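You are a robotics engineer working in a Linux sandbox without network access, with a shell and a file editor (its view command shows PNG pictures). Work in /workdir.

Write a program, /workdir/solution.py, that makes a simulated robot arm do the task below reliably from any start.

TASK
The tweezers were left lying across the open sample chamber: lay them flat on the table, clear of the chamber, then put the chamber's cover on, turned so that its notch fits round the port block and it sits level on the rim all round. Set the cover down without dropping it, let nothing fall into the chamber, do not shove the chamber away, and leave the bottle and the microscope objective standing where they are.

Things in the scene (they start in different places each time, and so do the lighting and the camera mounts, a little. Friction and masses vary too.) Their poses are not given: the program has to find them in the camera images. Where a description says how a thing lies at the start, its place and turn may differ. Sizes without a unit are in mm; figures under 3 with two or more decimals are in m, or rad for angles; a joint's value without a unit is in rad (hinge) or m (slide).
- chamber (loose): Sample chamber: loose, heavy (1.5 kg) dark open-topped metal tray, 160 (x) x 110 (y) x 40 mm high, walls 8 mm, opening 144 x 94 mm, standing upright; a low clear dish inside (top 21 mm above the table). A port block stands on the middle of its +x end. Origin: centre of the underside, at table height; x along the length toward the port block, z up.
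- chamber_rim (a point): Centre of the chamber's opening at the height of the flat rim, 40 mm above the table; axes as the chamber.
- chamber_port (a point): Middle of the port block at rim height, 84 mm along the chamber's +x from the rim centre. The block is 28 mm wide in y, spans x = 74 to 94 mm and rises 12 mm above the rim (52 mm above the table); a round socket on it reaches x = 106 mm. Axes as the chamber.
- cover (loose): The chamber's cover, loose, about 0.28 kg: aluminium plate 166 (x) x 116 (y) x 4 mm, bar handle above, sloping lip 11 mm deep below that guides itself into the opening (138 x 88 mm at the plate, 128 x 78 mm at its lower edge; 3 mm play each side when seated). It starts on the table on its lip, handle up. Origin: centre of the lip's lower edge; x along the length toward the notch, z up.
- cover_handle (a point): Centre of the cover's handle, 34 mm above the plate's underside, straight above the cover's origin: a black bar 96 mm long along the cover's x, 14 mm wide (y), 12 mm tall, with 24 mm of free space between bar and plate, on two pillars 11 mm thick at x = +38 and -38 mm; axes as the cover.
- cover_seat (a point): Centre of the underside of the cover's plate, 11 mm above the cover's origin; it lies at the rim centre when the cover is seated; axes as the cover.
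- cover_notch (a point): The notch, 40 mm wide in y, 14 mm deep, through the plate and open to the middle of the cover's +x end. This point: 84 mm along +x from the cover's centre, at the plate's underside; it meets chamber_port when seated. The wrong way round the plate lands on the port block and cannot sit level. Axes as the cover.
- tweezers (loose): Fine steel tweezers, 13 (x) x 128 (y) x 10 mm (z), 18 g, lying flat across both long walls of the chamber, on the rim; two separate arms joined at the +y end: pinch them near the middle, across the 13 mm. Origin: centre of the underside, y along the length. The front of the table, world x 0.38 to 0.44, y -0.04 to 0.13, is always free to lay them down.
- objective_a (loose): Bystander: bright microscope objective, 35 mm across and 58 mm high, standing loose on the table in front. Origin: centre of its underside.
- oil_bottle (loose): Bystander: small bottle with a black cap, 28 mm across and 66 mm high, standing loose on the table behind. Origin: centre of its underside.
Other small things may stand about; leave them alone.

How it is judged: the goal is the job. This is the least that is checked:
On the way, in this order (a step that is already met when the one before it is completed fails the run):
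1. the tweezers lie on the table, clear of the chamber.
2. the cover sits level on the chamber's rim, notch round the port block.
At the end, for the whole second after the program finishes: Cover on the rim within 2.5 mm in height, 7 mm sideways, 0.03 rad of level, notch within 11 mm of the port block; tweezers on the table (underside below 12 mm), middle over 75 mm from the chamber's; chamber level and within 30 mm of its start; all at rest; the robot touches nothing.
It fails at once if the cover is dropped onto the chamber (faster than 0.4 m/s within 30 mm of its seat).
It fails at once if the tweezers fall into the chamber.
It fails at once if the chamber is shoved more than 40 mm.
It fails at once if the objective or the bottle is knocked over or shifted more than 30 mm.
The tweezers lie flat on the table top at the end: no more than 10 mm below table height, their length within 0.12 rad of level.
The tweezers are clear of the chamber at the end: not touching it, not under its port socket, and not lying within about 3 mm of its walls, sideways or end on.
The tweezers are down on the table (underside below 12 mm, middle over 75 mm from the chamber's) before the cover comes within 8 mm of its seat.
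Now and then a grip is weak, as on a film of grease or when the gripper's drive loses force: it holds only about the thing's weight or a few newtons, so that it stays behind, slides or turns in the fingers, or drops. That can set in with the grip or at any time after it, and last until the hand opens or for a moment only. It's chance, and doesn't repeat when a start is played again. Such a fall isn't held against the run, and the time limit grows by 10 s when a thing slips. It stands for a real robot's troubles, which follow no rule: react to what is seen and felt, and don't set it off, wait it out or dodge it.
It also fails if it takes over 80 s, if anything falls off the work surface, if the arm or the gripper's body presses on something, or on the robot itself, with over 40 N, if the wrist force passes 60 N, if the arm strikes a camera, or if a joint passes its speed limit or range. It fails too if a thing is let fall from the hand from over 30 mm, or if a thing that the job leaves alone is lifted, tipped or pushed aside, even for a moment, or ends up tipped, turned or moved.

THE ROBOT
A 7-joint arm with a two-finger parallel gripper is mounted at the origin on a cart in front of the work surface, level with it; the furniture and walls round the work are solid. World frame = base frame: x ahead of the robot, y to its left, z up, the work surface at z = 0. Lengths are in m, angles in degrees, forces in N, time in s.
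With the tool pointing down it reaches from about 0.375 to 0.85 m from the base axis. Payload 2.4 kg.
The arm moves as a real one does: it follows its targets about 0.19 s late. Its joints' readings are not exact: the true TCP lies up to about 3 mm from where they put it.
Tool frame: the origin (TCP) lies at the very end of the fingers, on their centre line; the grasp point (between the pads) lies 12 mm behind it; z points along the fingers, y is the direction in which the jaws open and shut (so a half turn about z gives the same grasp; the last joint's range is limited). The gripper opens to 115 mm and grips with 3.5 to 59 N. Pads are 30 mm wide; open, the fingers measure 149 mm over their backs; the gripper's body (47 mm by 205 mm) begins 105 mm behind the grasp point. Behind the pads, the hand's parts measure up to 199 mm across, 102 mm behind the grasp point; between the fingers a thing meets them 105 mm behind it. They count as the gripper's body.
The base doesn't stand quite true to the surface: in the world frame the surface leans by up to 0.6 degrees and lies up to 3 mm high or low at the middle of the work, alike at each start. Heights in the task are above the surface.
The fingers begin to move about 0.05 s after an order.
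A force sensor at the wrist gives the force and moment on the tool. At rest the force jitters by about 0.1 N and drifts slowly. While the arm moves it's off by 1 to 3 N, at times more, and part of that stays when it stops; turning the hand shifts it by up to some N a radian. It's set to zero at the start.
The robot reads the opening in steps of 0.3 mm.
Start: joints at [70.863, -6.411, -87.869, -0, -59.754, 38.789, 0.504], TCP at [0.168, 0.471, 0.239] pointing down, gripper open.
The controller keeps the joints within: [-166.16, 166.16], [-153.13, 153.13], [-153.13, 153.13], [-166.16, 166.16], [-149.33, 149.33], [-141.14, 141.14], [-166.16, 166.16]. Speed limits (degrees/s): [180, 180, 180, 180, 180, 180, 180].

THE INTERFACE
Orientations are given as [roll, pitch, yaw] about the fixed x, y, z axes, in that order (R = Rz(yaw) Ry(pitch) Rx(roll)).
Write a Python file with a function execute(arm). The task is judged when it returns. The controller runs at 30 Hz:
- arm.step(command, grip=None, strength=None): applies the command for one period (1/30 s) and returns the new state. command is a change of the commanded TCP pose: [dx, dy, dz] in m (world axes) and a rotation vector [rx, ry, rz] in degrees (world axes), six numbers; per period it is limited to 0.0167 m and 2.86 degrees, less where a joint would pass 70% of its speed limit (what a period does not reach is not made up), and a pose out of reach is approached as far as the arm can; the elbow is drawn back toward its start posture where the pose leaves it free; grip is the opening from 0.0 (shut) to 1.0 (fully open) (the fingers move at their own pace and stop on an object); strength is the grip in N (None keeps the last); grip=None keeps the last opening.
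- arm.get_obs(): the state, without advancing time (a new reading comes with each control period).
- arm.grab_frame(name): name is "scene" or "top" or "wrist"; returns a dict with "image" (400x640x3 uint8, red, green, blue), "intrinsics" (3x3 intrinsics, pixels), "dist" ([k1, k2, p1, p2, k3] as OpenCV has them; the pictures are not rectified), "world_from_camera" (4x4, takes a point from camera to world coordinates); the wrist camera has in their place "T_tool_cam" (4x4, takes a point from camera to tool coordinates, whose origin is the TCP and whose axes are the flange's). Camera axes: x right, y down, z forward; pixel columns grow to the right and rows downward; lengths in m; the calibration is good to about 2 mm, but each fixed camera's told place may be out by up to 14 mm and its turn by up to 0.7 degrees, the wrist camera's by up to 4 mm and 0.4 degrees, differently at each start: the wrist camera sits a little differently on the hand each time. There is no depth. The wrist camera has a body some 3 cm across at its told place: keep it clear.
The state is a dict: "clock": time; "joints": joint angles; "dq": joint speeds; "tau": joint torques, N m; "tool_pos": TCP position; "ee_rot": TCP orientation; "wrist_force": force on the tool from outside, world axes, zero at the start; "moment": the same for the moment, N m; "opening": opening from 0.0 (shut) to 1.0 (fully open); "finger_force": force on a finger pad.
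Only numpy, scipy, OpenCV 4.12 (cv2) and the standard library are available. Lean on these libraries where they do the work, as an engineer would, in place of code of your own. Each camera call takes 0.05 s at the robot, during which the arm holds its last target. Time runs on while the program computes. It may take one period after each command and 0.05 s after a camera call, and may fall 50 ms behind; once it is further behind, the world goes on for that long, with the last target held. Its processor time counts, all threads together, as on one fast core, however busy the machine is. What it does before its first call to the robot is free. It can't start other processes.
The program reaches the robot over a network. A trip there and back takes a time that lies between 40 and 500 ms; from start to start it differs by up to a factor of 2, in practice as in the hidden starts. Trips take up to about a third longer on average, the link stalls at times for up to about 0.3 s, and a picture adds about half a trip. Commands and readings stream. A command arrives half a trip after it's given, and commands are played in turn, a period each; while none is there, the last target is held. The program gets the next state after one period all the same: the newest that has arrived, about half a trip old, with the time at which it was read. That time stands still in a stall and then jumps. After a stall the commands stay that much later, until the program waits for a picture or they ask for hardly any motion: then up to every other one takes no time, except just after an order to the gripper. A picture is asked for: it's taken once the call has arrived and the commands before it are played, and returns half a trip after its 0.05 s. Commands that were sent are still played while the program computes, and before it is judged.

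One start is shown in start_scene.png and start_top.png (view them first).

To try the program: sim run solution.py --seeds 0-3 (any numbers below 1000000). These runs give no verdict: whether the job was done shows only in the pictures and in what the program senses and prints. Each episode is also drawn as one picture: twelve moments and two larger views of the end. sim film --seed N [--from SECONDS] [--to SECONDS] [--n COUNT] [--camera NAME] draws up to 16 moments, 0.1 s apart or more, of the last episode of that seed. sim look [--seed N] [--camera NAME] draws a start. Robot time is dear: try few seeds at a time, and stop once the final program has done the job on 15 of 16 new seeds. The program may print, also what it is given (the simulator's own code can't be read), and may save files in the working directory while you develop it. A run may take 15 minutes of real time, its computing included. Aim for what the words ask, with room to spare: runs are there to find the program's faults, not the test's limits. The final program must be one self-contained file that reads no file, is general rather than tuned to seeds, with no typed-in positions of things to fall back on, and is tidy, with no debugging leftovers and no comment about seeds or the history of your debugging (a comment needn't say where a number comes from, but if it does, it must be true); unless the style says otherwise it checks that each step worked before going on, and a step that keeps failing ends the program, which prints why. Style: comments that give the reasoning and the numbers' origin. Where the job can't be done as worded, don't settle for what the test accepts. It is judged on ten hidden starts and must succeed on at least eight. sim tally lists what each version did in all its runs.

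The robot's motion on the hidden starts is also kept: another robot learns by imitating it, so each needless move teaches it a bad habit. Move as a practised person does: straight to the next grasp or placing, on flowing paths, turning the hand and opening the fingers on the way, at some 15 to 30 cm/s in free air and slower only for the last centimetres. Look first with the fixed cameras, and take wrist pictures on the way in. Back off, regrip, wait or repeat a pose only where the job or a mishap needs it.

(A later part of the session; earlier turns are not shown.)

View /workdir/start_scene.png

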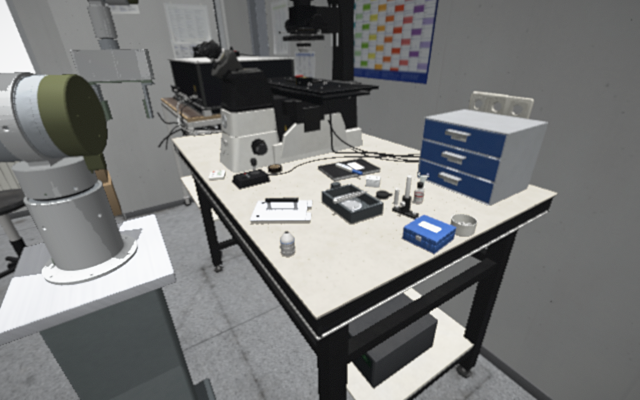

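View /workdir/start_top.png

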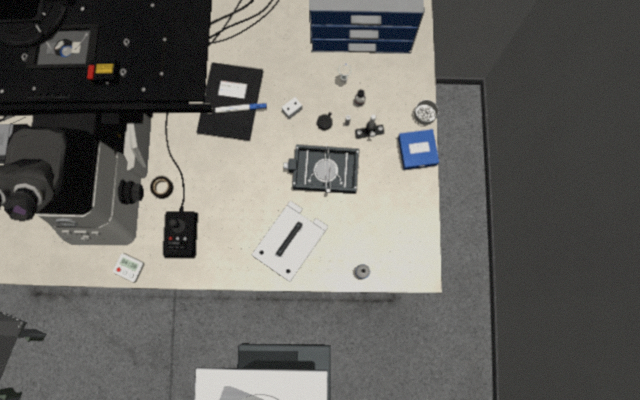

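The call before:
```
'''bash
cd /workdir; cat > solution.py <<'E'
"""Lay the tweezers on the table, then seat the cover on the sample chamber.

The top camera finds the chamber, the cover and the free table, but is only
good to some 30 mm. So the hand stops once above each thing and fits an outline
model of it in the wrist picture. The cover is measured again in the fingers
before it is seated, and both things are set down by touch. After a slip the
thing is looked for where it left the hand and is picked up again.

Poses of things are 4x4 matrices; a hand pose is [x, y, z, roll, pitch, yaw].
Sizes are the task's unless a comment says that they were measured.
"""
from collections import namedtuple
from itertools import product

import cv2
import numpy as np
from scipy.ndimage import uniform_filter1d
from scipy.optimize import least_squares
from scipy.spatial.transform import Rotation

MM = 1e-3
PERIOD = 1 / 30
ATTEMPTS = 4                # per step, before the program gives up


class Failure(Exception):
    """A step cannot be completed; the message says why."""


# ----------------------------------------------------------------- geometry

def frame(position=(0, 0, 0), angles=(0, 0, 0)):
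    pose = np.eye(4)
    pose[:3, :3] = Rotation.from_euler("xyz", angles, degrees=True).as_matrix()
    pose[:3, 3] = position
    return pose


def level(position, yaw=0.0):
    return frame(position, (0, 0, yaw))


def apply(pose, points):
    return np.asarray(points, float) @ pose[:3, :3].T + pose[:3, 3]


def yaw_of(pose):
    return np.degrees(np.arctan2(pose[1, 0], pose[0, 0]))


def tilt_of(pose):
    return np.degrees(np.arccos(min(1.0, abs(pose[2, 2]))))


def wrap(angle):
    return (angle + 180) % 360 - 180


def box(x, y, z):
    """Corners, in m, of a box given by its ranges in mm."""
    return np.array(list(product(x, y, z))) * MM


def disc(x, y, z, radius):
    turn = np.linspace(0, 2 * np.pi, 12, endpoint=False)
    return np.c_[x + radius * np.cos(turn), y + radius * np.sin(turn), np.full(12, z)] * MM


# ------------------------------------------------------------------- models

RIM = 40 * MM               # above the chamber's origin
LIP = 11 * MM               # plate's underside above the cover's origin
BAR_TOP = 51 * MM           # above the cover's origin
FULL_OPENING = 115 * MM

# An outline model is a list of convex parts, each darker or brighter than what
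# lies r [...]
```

View /workdir/m.png

```text
0 [0.79 0.71 0.35 0.24] [ 0.576 -0.08 ] 14 | 0 [0.98 0.71 0.43 0.43] [ 0.544 -0.302] 73 | 0.17 0.06
1 [0.55 0.4  0.   0.17] [ 0.598 -0.23 ] 94 | 1 [0.75 0.96 0.4  0.4 ] [ 0.599 -0.035] 2 | 0.15 0.06
2 [0.88 0.86 0.18 0.23] [ 0.625 -0.081] -10 | 2 [0.92 0.65 0.44 0.46] [ 0.447 -0.17 ] -90 | 0.16 0.07
3 [0.8  0.72 0.   0.  ] [ 0.559 -0.261] 59 | 3 [0.69 0.97 0.46 0.46] [0.61  0.085] -142 | 0.16 0.06
4 [0.91 0.84 0.33 0.31] [ 0.589 -0.041] 11 | 4 [0.99 0.72 0.56 0.46] [ 0.506 -0.32 ] 121 | 0.15 0.06
5 [0.86 0.81 0.21 0.  ] [ 0.462 -0.351] 5 | 5 [0.73 1.   0.47 0.56] [ 0.607 -0.021] -120 | 0.15 0.06
6 [0.8  0.77 0.14 0.  ] [ 0.617 -0.028] 30 | 6 [0.97 0.69 0.44 0.44] [ 0.52  -0.315] 70 | 0.16 0.07
7 [0.88 0.76 0.39 0.36] [ 0.481 -0.159] 44 | 7 [0.97 0.71 0.51 0.58] [0.609 0.051] 24 | 0.16 0.06
8 [0.88 0.82 0.37 0.38] [ 0.468 -0.017] 57 | 8 [0.73 0.99 0.59 0.42] [ 0.523 -0.26 ] -62 | 0.16 0.07
9 [0.81 0.72 0.18 0.15] [ 0.623 -0.157] 90 | 9 [0.99 0.75 0.54 0.43] [0.606 0.055] 94 | 0.18 0.07
10 [0.78 0.71 0.18 0.18] [ 0.584 -0.048] 21 | 10 [0.75 0.97 0.42 0.43] [ 0.47  -0.257] -1 | 0.17 0.07
11 [0.91 0.83 0.21 0.2 ] [ 0.592 -0.039] 20 | 11 [0.7  0.97 0.   0.  ] [ 0.457 -0.337] -79 | 0.16 0.06
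12 [0.86 0.78 0.27 0.34] [ 0.561 -0.258] 43 | 12 [0.72 0.99 0.58 0.44] [ 0.505 -0.031] -54 | 0.17 0.06
13 [0.92 0.87 0.23 0.24] [ 0.521 -0.131] 22 | 13 [0.72 1.   0.43 0.42] [0.635 0.036] -1 | 0.16 0.06
14 [0.83 0.79 0.   0.  ] [ 0.628 -0.218] 106 | 14 [0.73 1.   0.45 0.43] [0.611 0.034] -102 | 0.15 0.06
15 [0.77 0.73 0.2  0.22] [ 0.629 -0.014] 22 | 15 [0.95 0.7  0.39 0.4 ] [ 0.455 -0.259] 151 | 0.17 0.06
16 [0.58 0.77 0.18 0.18] [ 0.497 -0.265] -137 | 16 [0.64 0.9  0.54 0.43] [ 0.629 -0.011] -35 | 0.17 0.07
17 [0.83 0.79 0.   0.  ] [0.585 0.089] 40 | 17 [0.98 0.72 0.44 0.44] [ 0.517 -0.248] 50 | 0.15 0.07
18 [0.89 0.84 0.27 0.22] [ 0.464 -0.304] 12 | 18 [0.66 0.91 0.43 0.43] [0.614 0.052] -13 | 0.17 0.06
19 [0.91 0.85 0.19 0.  ] [ 0.553 -0.258] 17 | 19 [0.72 0.99 0.59 0.42] [ 0.599 -0.039] -116 | 0.16 0.07
20 [0.72 0.73 0.19 0.19] [ 0.543 -0.278] -127 | 20 [0.98 0.76 0.41 0.44] [ 0.493 -0.006] 84 | 0.17 0.06
21 [0.81 0.34 0.25 0.2 ] [0.609 0.095] 27 | 21 [0.62 0.87 0.3  0.32] [ 0.501 -0.32 ] -45 | 0.16 0.06
22 [0.89 0.8  0.4  0.36] [ 0.479 -0.166] 68 | 22 [0.66 0.96 0.38 0.38] [0.638 0.058] -59 | 0.16 0.06
23 [0.92 0.89 0.18 0.14] [0.551 0.064] 35 | 23 [0.77 0.98 0.69 0.52] [ 0.608 -0.154] -41 | 0.16 0.07
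24 [0.44 0.42 0.38 0.38] [ 0.604 -0.249] 46 | 24 [0.71 0.97 0.42 0.42] [ 0.674 -0.024] -72 | 0.17 0.07
25 [0.9  0.83 0.19 0.19] [0.574 0.02 ] 46 | 25 [0.97 0.74 0.25 0.2 ] [ 0.523 -0.278] 67 | 0.17 0.07
26 [0.82 0.75 0.   0.  ] [0.531 0.035] 56 | 26 [0.98 0.72 0.55 0.44] [ 0.527 -0.304] 81 | 0.17 0.07
27 [0.85 0.82 0.2  0.  ] [ 0.515 -0.164] 21 | 27 [0.99 0.72 0.55 0.43] [0.584 0.057] -180 | 0.17 0.07
28 [0.88 0.85 0.31 0.45] [ 0.583 -0.031] 3 | 28 [0.7  0.97 0.38 0.52] [ 0.571 -0.281] -33 | 0.19 0.07
29 [0.94 0.88 0.   0.  ] [ 0.59  -0.039] 13 | 29 [0.99 0.74 0.47 0.52] [ 0.439 -0.291] 40 | 0.18 0.07
30 [0.93 0.86 0.   0.  ] [ 0.512 -0.023] 36 | 30 [1.   0.74 0.46 0.67] [ 0.508 -0.264] 143 | 0.18 0.07
31 [0.42 0.41 0.   0.  ] [ 0.565 -0.188] 59 | 31 [0.62 0.9  0.37 0.37] [0.54  0.041] -43 | 0.18 0.07
32 [0.86 0.76 0.38 0.34] [ 0.443 -0.352] 5 | 32 [0.73 1.   0.42 0.41] [ 0.53  -0.001] 90 | 0.18 0.07
33 [0.92 0.83 0.28 0.28] [ 0.593 -0.215] 28 | 33 [0.73 0.99 0.41 0.41] [0.541 0.04 ] 92 | 0.19 0.07
34 [0.81 0.76 0.23 0.19] [0.597 0.028] 61 | 34 [0.89 0.62 0.39 0.4 ] [ 0.497 -0.31 ] 99 | 0.18 0.07
35 [0.88 0.8  0.   0.  ] [ 0.543 -0.315] 67 | 35 [0.73 1.   0.42 0.42] [ 0.479 -0.029] -96 | 0.16 0.07
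36 [0.76 0.71 0.33 0.37] [ 0.586 -0.037] 31 | 36 [0.75 0.99 0.42 0.64] [ 0.505 -0.361] -22 | 0.18 0.07
37 [0.88 0.81 0.39 0.39] [ 0.455 -0.212] 63 | 37 [0.99 0.72 0.45 0.45] [ 0.661 -0.058] 145 | 0.18 0.07
38 [0.93 0.88 0.44 0.46] [0.504 0.03 ] 62 | 38 [0.95 0.71 0.38 0.38] [ 0.551 -0.214] -93 | 0.18 0.07
39 [0.79 0.71 0.39 0.44] [ 0.583 -0.185] 55 | 39 [0.98 0.72 0.53 0.47] [ 0.62  -0.004] 165 | 0.18 0.07
40 [0.86 0.81 0.19 0.18] [ 0.495 -0.27 ] 6 | 40 [0.71 1.   0.48 0.56] [0.557 0.069] -139 | 0.19 0.07
41 [0.94 0.88 0.38 0.37] [0.582 0.002] 57 | 41 [0.99 0.72 0.48 0.48] [ 0.628 -0.228] 175 | 0.18 0.07
42 [0.37 0.41 0.22 0.21] [ 0.67  -0.056] -126 | 42 [0.72 0.99 0.41 0.42] [ 0.434 -0.259] -12 | 0.18 0.08
43 [0.87 0.81 0.33 0.37] [ 0.49  -0.099] 74 | 43 [0.72 0.97 0.58 0.49] [ 0.513 -0.345] -119 | 0.18 0.07
44 [0.9  0.84 0.28 0.29] [0.612 0.074] 79 | 44 [0.98 0.72 0.21 0.  ] [ 0.419 -0.323] 106 | 0.17 0.07
45 [0.9  0.82 0.19 0.18] [ 0.514 -0.064] 43 | 45 [0.76 0.96 0.54 0.43] [ 0.558 -0.256] -159 | 0.18 0.08
46 [0.39 0.61 0.   0.  ] [ 0.667 -0.114] -121 | 46 [0.97 0.7  0.57 0.46] [ 0.466 -0.263] 140 | 0.18 0.07
47 [0.93 0.85 0.42 0.42] [0.562 0.024] 36 | 47 [0.73 1.   0.41 0.41] [ 0.542 -0.256] -98 | 0.17 0.07
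48 [0.89 0.83 0.25 0.21] [ 0.502 -0.027] 49 | 48 [0.7  0.98 0.   0.  ] [ 0.544 -0.233] -66 | 0.16 0.07
49 [0.8  0.74 0.   0.  ] [0.479 0.05 ] 40 | 49 [0.69 0.95 0.55 0.47] [ 0.445 -0.245] -173 | 0.17 0.08
50 [0.83 0.91 0.18 0.  ] [ 0.549 -0.013] 75 | 50 [0.99 0.73 0.45 0.63] [ 0.439 -0.204] 14 | 0.19 0.07
51 [0.86 0.77 0.38 0.39] [ 0.5   -0.283] 33 | 51 [0.71 0.99 0.42 0.42] [ 0.596 -0.049] -63 | 0.17 0.07
52 [0.9  0.82 0.22 0.18] [ 0.539 -0.306] 31 | 52 [0.99 0.71 0.45 0.48] [ 0.559 -0.014] 172 | 0.18 0.07
53 [0.56 0.44 0.   0.  ] [ 0.54  -0.269] 100 | 53 [1.   0.72 0.49 0.54] [ 0.617 -0.069] 175 | 0.17 0.07
54 [0.8 0.7 0.  0. ] [ 0.51  -0.322] 64 | 54 [0.72 0.97 0.39 0.4 ] [ 0.636 -0.053] 90 | 0.17 0.07
55 [0.77 0.69 0.35 0.37] [ 0.529 -0.247] 16 | 55 [0.71 0.99 0.41 0.52] [0.611 0.007] -81 | 0.18 0.07
56 [0.93 0.86 0.16 0.17] [ 0.676 -0.049] 62 | 56 [0.98 0.76 0.   0.18] [ 0.541 -0.281] -90 | 0.17 0.07
57 [0.92 0.87 0.   0.  ] [ 0.651 -0.041] 49 | 57 [0.74 1.   0.61 0.51] [ 0.582 -0.242] -65 | 0.18 0.07
58 [0.91 0.82 0.   0.  ] [ 0.46  -0.216] 14 | 58 [0.99 0.73 0.46 0.44] [ 0.572 -0.059] 179 | 0.16 0.07
59 [0.89 0.81 0.31 0.34] [ 0.511 -0.196] 72 | 59 [0.99 0.7  0.54 0.42] [ 0.668 -0.054] 164 | 0.18 0.07
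60 [0.88 0.77 0.23 0.2 ] [ 0.542 -0.155] 89 | 60 [0.7  0.99 0.44 0.42] [0.674 0.002] -76 | 0.18 0.07
61 [0.83 0.79 0.4  0.37] [ 0.55  -0.142] 64 | 61 [0.98 0.71 0.42 0.41] [0.587 0.044] 161 | 0.18 0.07
62 [0.89 0.82 0.43 0.39] [ 0.51  -0.329] 35 | 62 [1.   0.73 0.43 0.43] [ 0.58 -0.04] -89 | 0.18 0.07
63 [0.86 0.75 0.16 0.15] [ 0.473 -0.228] 71 | 63 [0.95 0.7  0.46 0.45] [0.639 0.046] 172 | 0.17 0.07
64 [0.87 0.78 0.41 0.4 ] [ 0.537 -0.204] 40 | 64 [0.96 0.68 0.47 0.49] [0.559 0.019] 134 | 0.18 0.07
65 [0.85 0.78 0.   0.  ] [ 0.538 -0.287] 38 | 65 [0.73 1.   0.6  0.5 ] [ 0.448 -0.048] -44 | 0.17 0.07
66 [0.87 0.81 0.33 0.37] [ 0.544 -0.154] 76 | 66 [0.98 0.71 0.44 0.44] [0.617 0.065] 160 | 0.18 0.07
67 [0.8  0.74 0.24 0.2 ] [ 0.474 -0.195] 24 | 67 [0.72 0.99 0.43 0.43] [0.595 0.091] -167 | 0.17 0.06
68 [0.95 0.86 0.23 0.2 ] [ 0.602 -0.049] 34 | 68 [0.72 1.   0.61 0.52] [ 0.555 -0.26 ] 0 | 0.16 0.06
69 [0.89 0.83 0.23 0.19] [0.55 0.04] 84 | 69 [0.99 0.71 0.54 0.45] [ 0.511 -0.197] 134 | 0.17 0.07
```

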